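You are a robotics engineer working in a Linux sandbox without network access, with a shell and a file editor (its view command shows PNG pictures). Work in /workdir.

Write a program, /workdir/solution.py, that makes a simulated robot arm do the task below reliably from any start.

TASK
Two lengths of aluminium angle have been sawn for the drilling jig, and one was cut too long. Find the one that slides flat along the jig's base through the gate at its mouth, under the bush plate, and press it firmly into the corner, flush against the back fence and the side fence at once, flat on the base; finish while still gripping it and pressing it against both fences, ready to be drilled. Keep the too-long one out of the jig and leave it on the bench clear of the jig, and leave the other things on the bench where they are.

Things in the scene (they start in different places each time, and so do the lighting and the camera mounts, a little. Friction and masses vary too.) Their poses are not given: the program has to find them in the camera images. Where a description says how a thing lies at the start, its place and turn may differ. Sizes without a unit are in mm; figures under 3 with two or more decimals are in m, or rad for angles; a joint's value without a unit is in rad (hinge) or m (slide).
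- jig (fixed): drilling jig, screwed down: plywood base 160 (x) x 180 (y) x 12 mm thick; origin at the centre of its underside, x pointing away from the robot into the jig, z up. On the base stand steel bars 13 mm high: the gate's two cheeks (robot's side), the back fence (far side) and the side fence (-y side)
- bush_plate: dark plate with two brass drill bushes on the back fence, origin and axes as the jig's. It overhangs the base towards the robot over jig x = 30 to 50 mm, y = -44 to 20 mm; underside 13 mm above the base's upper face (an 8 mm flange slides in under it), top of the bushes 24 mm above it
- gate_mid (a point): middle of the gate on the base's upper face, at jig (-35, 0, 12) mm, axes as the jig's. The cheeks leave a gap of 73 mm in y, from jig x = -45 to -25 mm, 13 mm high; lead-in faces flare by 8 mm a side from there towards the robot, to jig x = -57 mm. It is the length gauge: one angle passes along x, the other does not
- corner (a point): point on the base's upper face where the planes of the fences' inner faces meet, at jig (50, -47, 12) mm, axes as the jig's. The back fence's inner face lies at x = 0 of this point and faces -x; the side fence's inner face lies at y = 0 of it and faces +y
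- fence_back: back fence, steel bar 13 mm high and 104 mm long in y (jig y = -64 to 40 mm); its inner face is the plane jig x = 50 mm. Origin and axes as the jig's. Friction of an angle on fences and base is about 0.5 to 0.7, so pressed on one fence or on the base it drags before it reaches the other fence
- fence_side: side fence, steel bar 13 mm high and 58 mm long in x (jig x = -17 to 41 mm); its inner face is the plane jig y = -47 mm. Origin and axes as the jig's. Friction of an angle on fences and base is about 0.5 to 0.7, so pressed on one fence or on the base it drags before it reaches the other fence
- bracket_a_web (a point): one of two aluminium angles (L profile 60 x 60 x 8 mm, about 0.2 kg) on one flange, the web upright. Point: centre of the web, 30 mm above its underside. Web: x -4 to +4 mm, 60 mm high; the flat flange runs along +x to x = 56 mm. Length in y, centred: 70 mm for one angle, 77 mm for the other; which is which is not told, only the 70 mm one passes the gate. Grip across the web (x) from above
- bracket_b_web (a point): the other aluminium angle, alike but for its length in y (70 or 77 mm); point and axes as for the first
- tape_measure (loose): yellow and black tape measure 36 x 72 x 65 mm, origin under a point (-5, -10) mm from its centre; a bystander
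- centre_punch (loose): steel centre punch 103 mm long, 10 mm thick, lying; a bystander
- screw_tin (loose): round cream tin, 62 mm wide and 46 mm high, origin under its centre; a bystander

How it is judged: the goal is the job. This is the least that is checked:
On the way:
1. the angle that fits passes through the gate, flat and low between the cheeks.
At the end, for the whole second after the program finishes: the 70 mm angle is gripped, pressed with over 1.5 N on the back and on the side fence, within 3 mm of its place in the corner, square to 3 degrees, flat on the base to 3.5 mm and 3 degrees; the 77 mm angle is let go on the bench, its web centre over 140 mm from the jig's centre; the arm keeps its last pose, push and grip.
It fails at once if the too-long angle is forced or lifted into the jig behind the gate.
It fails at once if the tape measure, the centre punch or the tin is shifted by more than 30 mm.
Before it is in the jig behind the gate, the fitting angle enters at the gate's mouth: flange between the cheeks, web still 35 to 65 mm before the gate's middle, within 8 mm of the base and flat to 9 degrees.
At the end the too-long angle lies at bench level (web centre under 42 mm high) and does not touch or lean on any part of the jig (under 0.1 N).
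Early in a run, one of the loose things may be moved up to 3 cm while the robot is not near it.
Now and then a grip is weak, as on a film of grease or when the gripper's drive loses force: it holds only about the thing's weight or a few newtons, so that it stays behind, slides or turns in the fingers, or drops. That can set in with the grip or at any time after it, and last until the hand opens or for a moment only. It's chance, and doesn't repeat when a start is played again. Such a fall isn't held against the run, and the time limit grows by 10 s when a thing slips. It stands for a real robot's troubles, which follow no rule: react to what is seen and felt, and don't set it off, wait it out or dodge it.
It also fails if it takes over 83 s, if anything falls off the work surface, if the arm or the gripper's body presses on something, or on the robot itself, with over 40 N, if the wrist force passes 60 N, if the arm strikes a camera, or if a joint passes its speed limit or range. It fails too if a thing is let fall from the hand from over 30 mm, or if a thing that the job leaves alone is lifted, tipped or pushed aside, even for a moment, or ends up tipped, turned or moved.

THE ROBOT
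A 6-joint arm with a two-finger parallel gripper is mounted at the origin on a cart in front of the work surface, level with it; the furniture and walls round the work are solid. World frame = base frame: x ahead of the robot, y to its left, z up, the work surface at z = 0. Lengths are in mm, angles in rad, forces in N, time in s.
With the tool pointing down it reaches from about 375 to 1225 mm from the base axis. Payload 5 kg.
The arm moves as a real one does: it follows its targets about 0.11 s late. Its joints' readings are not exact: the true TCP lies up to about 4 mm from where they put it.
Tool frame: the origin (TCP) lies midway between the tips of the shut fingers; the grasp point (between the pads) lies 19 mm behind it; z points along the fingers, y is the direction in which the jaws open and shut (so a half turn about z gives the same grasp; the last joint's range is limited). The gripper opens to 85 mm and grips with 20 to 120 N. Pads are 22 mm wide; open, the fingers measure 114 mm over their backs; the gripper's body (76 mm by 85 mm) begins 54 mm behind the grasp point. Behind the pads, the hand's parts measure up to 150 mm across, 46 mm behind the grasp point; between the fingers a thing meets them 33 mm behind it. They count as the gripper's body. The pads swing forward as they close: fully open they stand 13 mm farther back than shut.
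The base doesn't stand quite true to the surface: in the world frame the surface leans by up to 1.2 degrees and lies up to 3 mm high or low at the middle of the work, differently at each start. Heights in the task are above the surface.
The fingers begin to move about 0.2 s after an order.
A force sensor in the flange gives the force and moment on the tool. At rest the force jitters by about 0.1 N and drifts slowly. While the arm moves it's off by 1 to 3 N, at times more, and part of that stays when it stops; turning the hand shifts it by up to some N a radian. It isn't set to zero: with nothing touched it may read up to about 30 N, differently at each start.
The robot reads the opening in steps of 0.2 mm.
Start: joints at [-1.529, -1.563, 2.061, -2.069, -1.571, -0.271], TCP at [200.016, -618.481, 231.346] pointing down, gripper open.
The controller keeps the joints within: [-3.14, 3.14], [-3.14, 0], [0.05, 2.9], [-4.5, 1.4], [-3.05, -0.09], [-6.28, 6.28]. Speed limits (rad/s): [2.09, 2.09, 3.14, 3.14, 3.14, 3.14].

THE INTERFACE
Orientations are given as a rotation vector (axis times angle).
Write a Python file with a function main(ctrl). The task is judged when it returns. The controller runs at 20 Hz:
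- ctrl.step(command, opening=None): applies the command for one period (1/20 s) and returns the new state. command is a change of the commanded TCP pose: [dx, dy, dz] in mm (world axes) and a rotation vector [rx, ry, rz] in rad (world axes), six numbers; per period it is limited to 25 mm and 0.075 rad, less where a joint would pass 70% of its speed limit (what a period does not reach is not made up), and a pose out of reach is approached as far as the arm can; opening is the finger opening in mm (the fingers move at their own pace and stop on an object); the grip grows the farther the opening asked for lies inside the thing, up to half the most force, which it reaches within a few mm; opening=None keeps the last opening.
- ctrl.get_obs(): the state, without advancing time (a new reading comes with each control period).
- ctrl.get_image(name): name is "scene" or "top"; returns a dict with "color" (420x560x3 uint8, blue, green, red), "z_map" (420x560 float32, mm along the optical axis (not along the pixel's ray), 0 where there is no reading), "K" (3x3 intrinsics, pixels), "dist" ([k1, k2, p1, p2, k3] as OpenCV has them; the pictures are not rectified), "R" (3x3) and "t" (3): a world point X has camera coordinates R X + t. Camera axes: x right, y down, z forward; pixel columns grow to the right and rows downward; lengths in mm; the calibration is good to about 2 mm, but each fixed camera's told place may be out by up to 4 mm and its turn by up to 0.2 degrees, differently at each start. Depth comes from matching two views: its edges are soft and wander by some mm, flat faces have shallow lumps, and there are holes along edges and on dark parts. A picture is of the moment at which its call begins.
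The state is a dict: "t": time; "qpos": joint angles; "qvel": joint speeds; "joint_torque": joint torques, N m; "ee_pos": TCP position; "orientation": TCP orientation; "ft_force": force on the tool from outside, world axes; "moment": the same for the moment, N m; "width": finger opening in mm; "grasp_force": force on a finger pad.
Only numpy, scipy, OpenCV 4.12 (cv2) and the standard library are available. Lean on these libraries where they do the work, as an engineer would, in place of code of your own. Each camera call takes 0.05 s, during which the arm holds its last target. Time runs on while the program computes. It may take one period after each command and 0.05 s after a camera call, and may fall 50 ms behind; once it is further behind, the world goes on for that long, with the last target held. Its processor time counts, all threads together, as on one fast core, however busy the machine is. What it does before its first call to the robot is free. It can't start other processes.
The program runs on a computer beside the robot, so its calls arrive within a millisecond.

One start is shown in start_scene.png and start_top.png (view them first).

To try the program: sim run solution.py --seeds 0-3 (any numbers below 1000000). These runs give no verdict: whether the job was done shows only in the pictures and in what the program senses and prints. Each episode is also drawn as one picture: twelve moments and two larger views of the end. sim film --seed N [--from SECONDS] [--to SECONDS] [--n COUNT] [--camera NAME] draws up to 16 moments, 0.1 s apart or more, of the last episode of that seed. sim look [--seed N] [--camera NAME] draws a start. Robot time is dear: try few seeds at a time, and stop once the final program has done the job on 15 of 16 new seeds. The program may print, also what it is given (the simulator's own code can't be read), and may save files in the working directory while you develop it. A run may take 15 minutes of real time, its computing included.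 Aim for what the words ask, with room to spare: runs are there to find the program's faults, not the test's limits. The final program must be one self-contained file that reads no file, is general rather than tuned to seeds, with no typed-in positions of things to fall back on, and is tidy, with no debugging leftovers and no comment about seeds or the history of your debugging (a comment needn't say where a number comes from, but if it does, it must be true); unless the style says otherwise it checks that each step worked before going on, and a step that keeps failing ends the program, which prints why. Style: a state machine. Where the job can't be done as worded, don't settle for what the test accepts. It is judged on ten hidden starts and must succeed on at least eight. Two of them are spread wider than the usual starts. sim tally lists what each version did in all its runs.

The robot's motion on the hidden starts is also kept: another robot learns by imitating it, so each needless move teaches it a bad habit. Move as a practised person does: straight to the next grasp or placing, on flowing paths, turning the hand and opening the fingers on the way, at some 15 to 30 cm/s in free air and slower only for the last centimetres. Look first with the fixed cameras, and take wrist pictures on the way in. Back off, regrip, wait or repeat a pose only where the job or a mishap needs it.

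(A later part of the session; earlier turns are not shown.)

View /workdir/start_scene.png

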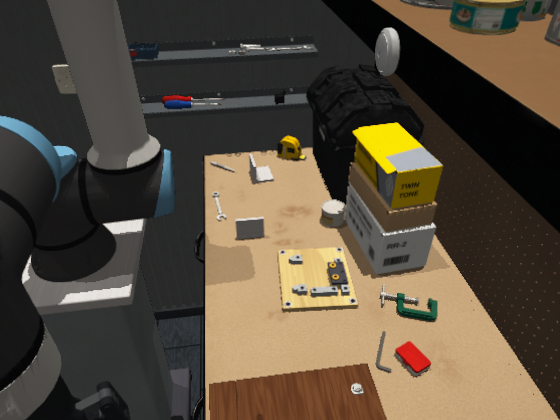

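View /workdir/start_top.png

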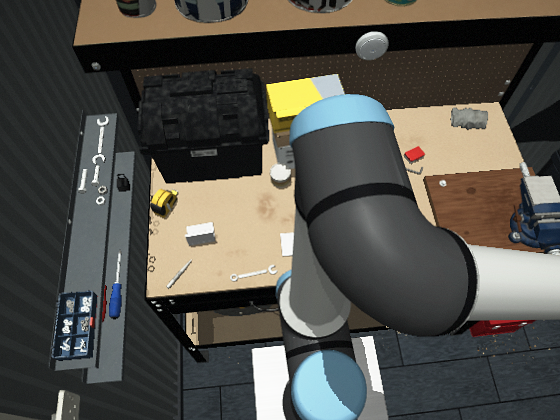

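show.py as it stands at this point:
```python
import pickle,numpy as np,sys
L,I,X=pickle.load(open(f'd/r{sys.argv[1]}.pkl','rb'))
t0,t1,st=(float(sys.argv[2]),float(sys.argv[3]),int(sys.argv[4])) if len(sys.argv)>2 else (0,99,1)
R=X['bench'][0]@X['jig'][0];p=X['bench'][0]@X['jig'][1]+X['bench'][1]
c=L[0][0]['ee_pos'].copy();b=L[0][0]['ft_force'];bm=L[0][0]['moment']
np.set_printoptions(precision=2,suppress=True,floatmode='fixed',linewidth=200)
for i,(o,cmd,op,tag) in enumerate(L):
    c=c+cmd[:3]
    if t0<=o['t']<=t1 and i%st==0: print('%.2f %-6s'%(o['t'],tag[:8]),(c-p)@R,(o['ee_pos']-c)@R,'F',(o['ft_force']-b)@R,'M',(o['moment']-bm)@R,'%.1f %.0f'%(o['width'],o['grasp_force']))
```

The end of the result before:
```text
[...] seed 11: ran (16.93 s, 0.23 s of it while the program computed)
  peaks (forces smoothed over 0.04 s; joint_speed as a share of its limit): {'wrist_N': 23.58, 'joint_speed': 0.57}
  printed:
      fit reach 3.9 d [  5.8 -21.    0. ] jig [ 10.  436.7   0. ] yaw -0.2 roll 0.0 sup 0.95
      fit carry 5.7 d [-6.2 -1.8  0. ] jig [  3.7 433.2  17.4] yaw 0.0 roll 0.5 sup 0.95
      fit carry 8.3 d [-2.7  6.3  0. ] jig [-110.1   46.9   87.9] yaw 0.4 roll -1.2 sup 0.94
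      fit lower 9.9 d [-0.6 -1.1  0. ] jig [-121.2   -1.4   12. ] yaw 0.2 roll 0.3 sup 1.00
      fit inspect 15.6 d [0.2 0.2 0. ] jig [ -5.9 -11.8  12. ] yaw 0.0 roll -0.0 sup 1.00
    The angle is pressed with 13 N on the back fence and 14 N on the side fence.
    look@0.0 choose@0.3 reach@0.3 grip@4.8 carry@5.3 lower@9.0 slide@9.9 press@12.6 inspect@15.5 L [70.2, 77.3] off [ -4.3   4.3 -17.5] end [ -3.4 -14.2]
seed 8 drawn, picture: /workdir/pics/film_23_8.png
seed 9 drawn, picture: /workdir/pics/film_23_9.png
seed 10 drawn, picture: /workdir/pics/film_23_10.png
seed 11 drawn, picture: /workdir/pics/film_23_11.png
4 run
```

```bash
cd /workdir; python3 show.py 9 4.9 8.2 1; python3 show.py 10 10 13.2 2; cat > pl.py <<'E'
import pickle,numpy as np,sys,cv2
rows=[]
for k in sys.argv[1:]:
    L,I,X=pickle.load(open(f'd/r{k}.pkl','rb'))
    t=np.array([l[0]['t'] for l in L]);p=np.array([l[0]['ee_pos'] for l in L]);F=np.array([l[0]['ft_force'] for l in L])
    v=np.r_[0,np.linalg.norm(np.diff(p,axis=0),axis=1)/np.diff(t)]
    im=np.full((260,1500,3),255,np.uint8);sx=1500/max(t[-1],16)
    for y,c in ((v*.8,(255,0,0)),(p[:,2],(0,150,0)),(np.linalg.norm(F-F[0],axis=1)*5,(0,0,255))): cv2.polylines(im,[np.c_[t*sx,255-y].astype(np.int32)],False,c)
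    last=''
    for l in L:
        if l[3]!=last: last=l[3];cv2.putText(im,last,(int(l[0]['t']*sx),12),0,.45,(0,0,0))
    rows.append(im)
    j=[np.linalg.norm(F[i]-np.median(F[i-4:i-1],0)) for i in range(5,len(F)) if L[i][3] in('reach','carry')];print(k,'jolt',np.sort(j)[-4:].round(1))
cv2.imwrite('z.png',np.vstack(rows))
E
python3 pl.py 8 9 10 11
```

View /workdir/z.png

View /workdir/pics/film_23_9.png

```text
4.94 reach  [-33.28 468.75  23.53] [-0.10 -0.34  8.90] F [-2.07 -1.24 -0.79] M [ 0.17  0.02 -0.16] 40.0 0
4.99 reach  [-33.28 468.77  21.00] [-0.15 -0.20  6.86] F [-1.47 -1.75 -0.82] M [ 0.16  0.02 -0.16] 40.0 0
5.04 reach  [-33.28 468.78  20.01] [-0.17 -0.12  4.32] F [-1.37 -1.83 -1.44] M [ 0.16  0.03 -0.15] 40.0 0
5.09 reach  [-33.27 468.79  19.01] [-0.19 -0.09  2.94] F [-0.92 -1.34 -0.37] M [ 0.15  0.03 -0.15] 40.0 0
5.14 grip   [-33.27 468.79  19.01] [-0.17 -0.06  1.36] F [-1.47 -1.36 -0.83] M [ 0.16  0.02 -0.16] 40.0 0
5.19 grip   [-33.27 468.79  19.01] [-0.16 -0.05  0.48] F [-1.83 -1.33 -0.52] M [ 0.16  0.04 -0.15] 40.0 0
5.24 grip   [-33.27 468.79  19.01] [-0.12 -0.04  0.13] F [-1.26 -1.18 -0.36] M [ 0.16  0.02 -0.15] 40.0 0
5.29 grip   [-33.27 468.79  19.01] [-0.09 -0.03  0.01] F [-1.65 -1.36 -0.17] M [ 0.16  0.02 -0.16] 40.0 0
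5.34 grip   [-33.27 468.79  19.01] [-0.05 -0.01 -0.01] F [-1.47 -1.42 -0.44] M [ 0.16  0.02 -0.15] 34.2 0
5.39 grip   [-33.27 468.79  19.01] [-0.04 -0.01 -0.02] F [-1.24 -1.34 -0.32] M [ 0.16  0.02 -0.15] 26.6 0
5.44 grip   [-33.27 468.79  19.01] [-0.03 -0.01 -0.02] F [-1.49 -1.35 -0.37] M [ 0.16  0.02 -0.15] 19.3 0
5.49 grip   [-33.27 468.79  19.01] [ 0.02 -0.02  0.01] F [-1.55 -0.99 -0.19] M [ 0.22 -0.01 -0.17] 11.8 0
5.54 grip   [-33.27 468.79  19.01] [0.19 0.04 0.15] F [-1.96 -0.71  1.92] M [ 0.23  0.10 -0.17] 7.3 59
5.59 grip   [-33.27 468.79  19.01] [0.17 0.03 0.13] F [-1.60 -1.25  1.67] M [ 0.10 -0.12 -0.15] 7.3 59
5.64 carry  [-33.27 468.78  20.23] [ 0.17  0.03 -1.06] F [-0.90 -1.26 -0.20] M [ 0.05 -0.20 -0.14] 7.3 58
5.69 carry  [-33.27 468.76  22.08] [-0.06 -0.00 -2.60] F [-1.57 -1.87 -3.49] M [ 0.18  0.07 -0.16] 7.3 58
5.74 carry  [-33.27 468.69  25.77] [-0.25  0.02 -5.26] F [-0.86 -1.98 -3.49] M [ 0.17  0.05 -0.16] 7.3 58
5.79 carry  [-33.25 468.49  30.97] [-0.35  0.13 -8.30] F [-1.06 -1.68 -4.26] M [ 0.17  0.06 -0.16] 7.5 38
5.84 carry  [-33.22 468.03  37.70] [ -0.43   0.47 -11.44] F [-1.52 -0.94 -4.77] M [ 0.20  0.07 -0.15] 7.8 27
5.89 carry  [-33.16 467.18  45.57] [ -0.48   1.06 -14.25] F [-0.73 -1.84 -4.63] M [ 0.20  0.07 -0.17] 7.8 25
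5.94 carry  [-33.08 466.04  52.87] [ -0.49   1.71 -15.14] F [-1.52 -0.92 -3.62] M [ 0.21  0.07 -0.15] 7.8 25
6.04 carry  [-32.95 464.31  60.76] [ -0.04   2.16 -11.03] F [-0.53 -1.12 -3.36] M [ 0.23 -0.01 -0.16] 7.8 25
6.09 carry  [-32.74 461.45  70.07] [ -0.43   3.99 -15.47] F [-0.51 -0.63 -4.27] M [ 0.26  0.09 -0.16] 7.8 25
6.14 carry  [-32.40 456.97  80.06] [ -0.83   6.61 -18.64] F [-0.79 -0.51 -4.90] M [ 0.30  0.11 -0.15] 7.8 25
6.19 carry  [-31.97 451.33  88.57] [ -0.99   9.26 -18.67] F [-1.19  0.68 -3.54] M [ 0.31  0.09 -0.15] 7.8 24
6.24 carry  [-33.06 459.50  80.57] [ 0.64 -2.59 -2.18] F [-1.35 -4.40  1.39] M [-0.32 -0.01 -0.16] 7.8 20
6.29 carry  [-33.06 459.50  80.57] [ 1.17 -2.62  1.34] F [-1.18 -2.16 -0.25] M [ 0.04 -0.04 -0.16] 7.8 16
6.39 put_down [-33.06 459.50  79.46] [ 0.22 -0.59  1.54] F [-1.84 -1.12 -1.20] M [ 0.20  0.08 -0.16] 4.9 0
6.44 put_down [-33.06 459.50  77.10] [ 0.12 -0.22  3.21] F [-1.42 -1.61 -0.39] M [ 0.17  0.05 -0.16] 0.2 0
6.49 put_down [-32.92 459.29  80.32] [-0.04  0.14 -1.15] F [-0.02 -1.12 -1.16] M [ 0.17  0.02 -0.16] 0.0 0
6.54 put_down [-32.92 459.29  80.32] [-0.27  0.04 -1.33] F [-0.87 -1.01 -0.78] M [ 0.15  0.06 -0.16] 0.0 0
6.59 find   [-32.92 459.29  80.32] [-0.12 -0.00 -0.67] F [-1.29 -0.70 -0.29] M [ 0.15  0.02 -0.15] 0.0 0
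6.64 find   [-32.92 459.29  80.32] [-0.02 -0.00 -0.26] F [-1.13 -0.98 -0.24] M [ 0.16  0.03 -0.15] 0.0 0
6.69 find   [-32.92 459.29  80.32] [ 0.03  0.00 -0.07] F [-1.03 -1.32 -0.52] M [ 0.14  0.03 -0.16] 0.0 0
6.74 find   [-32.92 459.29  80.32] [ 0.01  0.00 -0.02] F [-1.21 -1.33 -0.59] M [ 0.15  0.04 -0.15] 0.0 0
6.79 find   [-32.92 459.29  80.32] [-0.01 -0.00 -0.01] F [-1.24 -1.24 -0.63] M [ 0.15  0.04 -0.16] 6.0 0
6.84 find   [-32.92 459.29  80.32] [-0.01 -0.00 -0.01] F [-1.22 -1.34 -0.48] M [ 0.15  0.04 -0.15] 13.3 0
6.89 find   [-32.92 459.29  80.32] [-0.02 -0.00 -0.01] F [-1.19 -1.38 -0.64] M [ 0.15  0.04 -0.16] 20.9 0
6.94 find   [-32.92 459.29  80.32] [-0.02 -0.00 -0.01] F [-1.23 -1.56 -0.52] M [ 0.15  0.03 -0.16] 28.2 0
6.99 find   [-32.92 459.29  80.32] [-0.02 -0.00 -0.01] F [-1.36 -1.45 -0.53] M [ 0.16  0.04 -0.15] 35.7 0
7.04 find   [-32.92 459.29  80.32] [-0.02 -0.00 -0.01] F [-1.32 -1.42 -0.60] M [ 0.15  0.03 -0.16] 39.7 0
7.09 find   [-32.92 459.29  81.48] [-0.02 -0.00 -1.13] F [-1.15 -1.32 -0.89] M [ 0.15  0.04 -0.15] 40.0 0
7.14 find   [-32.92 459.29  83.49] [-0.10 -0.02 -2.74] F [-1.35 -1.47 -1.25] M [ 0.16  0.05 -0.16] 40.0 0
7.19 find   [-32.92 459.29  87.39] [-0.14 -0.03 -5.48] F [-0.70 -2.04 -2.02] M [ 0.16  0.04 -0.16] 40.0 0
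7.24 find   [-32.92 459.29  92.88] [-0.21 -0.05 -8.66] F [-1.24 -0.81 -2.63] M [ 0.14  0.05 -0.15] 40.0 0
7.29 find   [-32.92 459.29  99.89] [ -0.25  -0.06 -11.89] F [-1.09 -2.01 -2.13] M [ 0.14  0.05 -0.15] 40.0 0
7.34 find   [-32.92 459.29 106.94] [ -0.23  -0.05 -13.66] F [-1.02 -2.09 -1.13] M [ 0.15  0.04 -0.16] 40.0 0
7.39 find   [-32.92 459.29 113.06] [ -0.14  -0.03 -13.46] F [-1.97 -1.52 -0.23] M [ 0.15  0.05 -0.15] 40.0 0
7.44 find   [-32.92 459.29 118.24] [ -0.01   0.01 -12.13] F [-1.50 -1.45 -0.43] M [ 0.16  0.04 -0.15] 40.0 0
7.49 find   [-32.92 459.29 122.46] [  0.10   0.04 -10.34] F [-2.32 -1.85 -0.62] M [ 0.15  0.04 -0.15] 40.0 0
7.54 find   [-32.92 459.29 125.73] [ 0.15  0.05 -8.41] F [-1.56 -1.40 -0.53] M [ 0.15  0.04 -0.15] 40.0 0
7.59 find   [-32.92 459.29 128.09] [ 0.17  0.05 -6.48] F [-1.92 -1.41 -0.54] M [ 0.15  0.04 -0.16] 40.0 0
7.64 find   [-32.92 459.29 129.11] [ 0.18  0.05 -4.14] F [-1.56 -1.45 -0.32] M [ 0.16  0.05 -0.16] 40.0 0
7.69 find   [-32.92 459.29 130.01] [ 0.19  0.05 -2.71] F [-1.37 -1.47 -0.35] M [ 0.16  0.04 -0.16] 40.0 0
7.74 find   [-32.92 459.29 130.01] [ 0.14  0.04 -1.24] F [-1.04 -1.40 -0.21] M [ 0.15  0.04 -0.16] 40.0 0
7.79 find   [-32.92 459.29 130.01] [ 0.12  0.03 -0.44] F [-1.43 -1.44 -0.71] M [ 0.16  0.04 -0.16] 40.0 0
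7.84 find   [-32.92 459.29 130.01] [ 0.08  0.02 -0.12] F [-1.25 -1.46 -1.03] M [ 0.15  0.05 -0.16] 40.0 0
7.89 find   [-32.92 459.29 130.01] [ 0.07  0.02 -0.01] F [-1.34 -1.28 -1.18] M [ 0.15  0.04 -0.16] 40.0 0
8.04 reach  [-32.92 459.29 130.01] [-0.01  0.00 -0.00] F [-1.32 -1.43 -1.14] M [ 0.15  0.04 -0.16] 40.0 0
8.09 reach  [-32.88 459.90 130.01] [-0.06 -0.60 -0.00] F [-1.50 -1.63 -1.28] M [ 0.13  0.05 -0.15] 40.0 0
8.14 reach  [-32.84 460.52 130.01] [-0.09 -0.98 -0.01] F [-1.67 -1.33 -1.01] M [ 0.14  0.04 -0.16] 40.0 0
10.01 slide  [-29.69  -2.74  31.62] [-6.77 -0.05 -0.01] F [-1.91  0.79  0.17] M [0.03 0.04 0.13] 7.3 59
10.11 slide  [-23.19  -2.74  31.62] [-6.77 -0.04  0.01] F [-1.51 -0.41  0.46] M [0.04 0.02 0.15] 7.3 59
10.21 slide  [-16.78  -2.74  31.62] [-6.67 -0.05  0.01] F [-1.18  0.99  0.53] M [0.03 0.03 0.12] 7.3 59
10.31 press  [-12.63  -6.24  31.63] [-4.75  2.77  0.01] F [-0.76  1.32  0.67] M [ 0.17 -0.03  0.14] 7.3 59
10.41 press  [-10.30  -9.43  31.63] [-2.81  3.15  0.03] F [0.09 1.40 0.31] M [ 0.17 -0.09  0.15] 7.3 59
10.51 press  [ -8.98 -11.33  31.62] [-1.54  2.14  0.06] F [-0.35  0.75  0.89] M [ 0.18 -0.08  0.15] 7.3 59
10.61 press  [ -8.24 -12.39  31.64] [-0.85  1.25  0.04] F [-0.32  1.33  1.45] M [ 0.21 -0.05  0.14] 7.3 59
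10.71 press  [ -8.24 -13.01  31.67] [-0.14  0.71  0.02] F [-0.21  1.14  1.20] M [ 0.23 -0.10  0.14] 7.3 59
10.81 press  [ -8.24 -13.56  31.70] [0.00 0.58 0.01] F [0.37 1.40 1.60] M [ 0.24 -0.13  0.15] 7.3 59
10.91 press  [ -8.24 -14.11  31.72] [ 0.00  0.57 -0.00] F [-0.14  1.33  0.89] M [ 0.23 -0.16  0.16] 7.3 59
11.01 press  [ -8.24 -14.66  31.73] [-0.01  0.57 -0.01] F [-0.16  1.39  0.58] M [ 0.22 -0.15  0.17] 7.3 59
11.11 press  [ -8.24 -15.21  31.72] [-0.01  0.58  0.00] F [-0.40  1.35  0.65] M [ 0.22 -0.15  0.16] 7.3 59
11.21 press  [ -8.24 -15.76  31.72] [-0.02  0.58 -0.00] F [-0.02  1.67 -0.06] M [ 0.21 -0.16  0.16] 7.3 59
11.31 press  [ -8.24 -16.31  31.71] [-0.01  0.58  0.02] F [-0.15  1.23  0.25] M [ 0.22 -0.17  0.16] 7.3 59
11.41 press  [ -8.24 -16.86  31.72] [-0.02  0.75 -0.01] F [-2.16  8.35  6.20] M [2.04 0.34 0.13] 7.3 59
11.51 press  [ -7.69 -16.71  31.93] [-0.53  0.52 -0.20] F [-4.65 12.13  9.93] M [3.07 1.05 0.11] 7.3 60
11.61 press  [ -7.14 -16.51  32.18] [-0.81  0.43 -0.37] F [-2.96  8.66  4.17] M [2.23 0.69 0.12] 7.3 60
11.71 press  [ -6.59 -16.43  32.24] [-0.91  0.36 -0.33] F [-1.10  5.28 -1.23] M [1.41 0.16 0.13] 7.3 58
11.81 press  [ -6.04 -16.42  32.18] [-0.93  0.37 -0.26] F [-1.03  4.69 -1.88] M [1.26 0.11 0.13] 7.3 58
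11.91 press  [ -5.49 -16.43  32.13] [-0.91  0.38 -0.23] F [-1.60  5.16 -0.61] M [1.37 0.16 0.14] 7.3 58
12.01 press  [ -4.94 -16.41  32.10] [-0.89  0.37 -0.22] F [-1.40  5.90  0.03] M [1.44 0.22 0.12] 7.3 59
12.11 press  [ -4.39 -16.37  32.14] [-1.14  0.40 -0.37] F [-11.79   7.43  10.21] M [1.72 2.95 0.13] 7.3 60
12.21 press  [ -4.38 -16.61  32.50] [-1.09  0.67 -0.73] F [-16.73   7.18  12.91] M [1.66 4.20 0.14] 7.3 61
12.31 press  [ -4.40 -16.86  32.80] [-1.07  0.77 -0.86] F [-10.61   5.84   3.60] M [1.48 2.71 0.15] 7.3 59
12.41 press  [ -4.25 -17.14  32.86] [-1.20  0.95 -0.79] F [-8.51  7.31  1.46] M [2.03 2.30 0.14] 7.3 59
12.51 press  [ -4.09 -17.35  32.92] [-1.34  1.10 -0.84] F [-11.80  10.87   5.87] M [2.98 3.06 0.13] 7.3 60
12.61 press  [ -4.02 -17.46  33.09] [-1.39  1.18 -0.99] F [-12.13  12.86   5.84] M [3.41 3.23 0.12] 7.3 60
12.71 press  [ -3.95 -17.55  33.23] [-1.45  1.22 -1.06] F [-10.89  12.32   3.21] M [3.40 2.90 0.12] 7.3 59
12.81 press  [ -3.84 -17.63  33.31] [-1.55  1.27 -1.08] F [-10.83  12.83   2.28] M [3.56 2.93 0.12] 7.3 59
12.91 press  [ -3.74 -17.71  33.37] [-1.63  1.33 -1.13] F [-11.89  13.50   3.35] M [3.77 3.24 0.12] 7.3 59
13.01 press  [ -3.67 -17.75  33.46] [-1.68  1.36 -1.19] F [-12.64  14.04   3.17] M [3.89 3.39 0.12] 7.3 59
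13.11 press  [ -3.61 -17.79  33.54] [-1.72  1.39 -1.23] F [-12.54  14.05   2.37] M [3.92 3.36 0.12] 7.3 59
8 jolt [3.2 3.3 4.2 4.7]
9 jolt [5.2 5.3 6.1 6.8]
10 jolt [3.2 3.7 5.4 5.7]
11 jolt [3.1 3.1 3.3 3.7]
```

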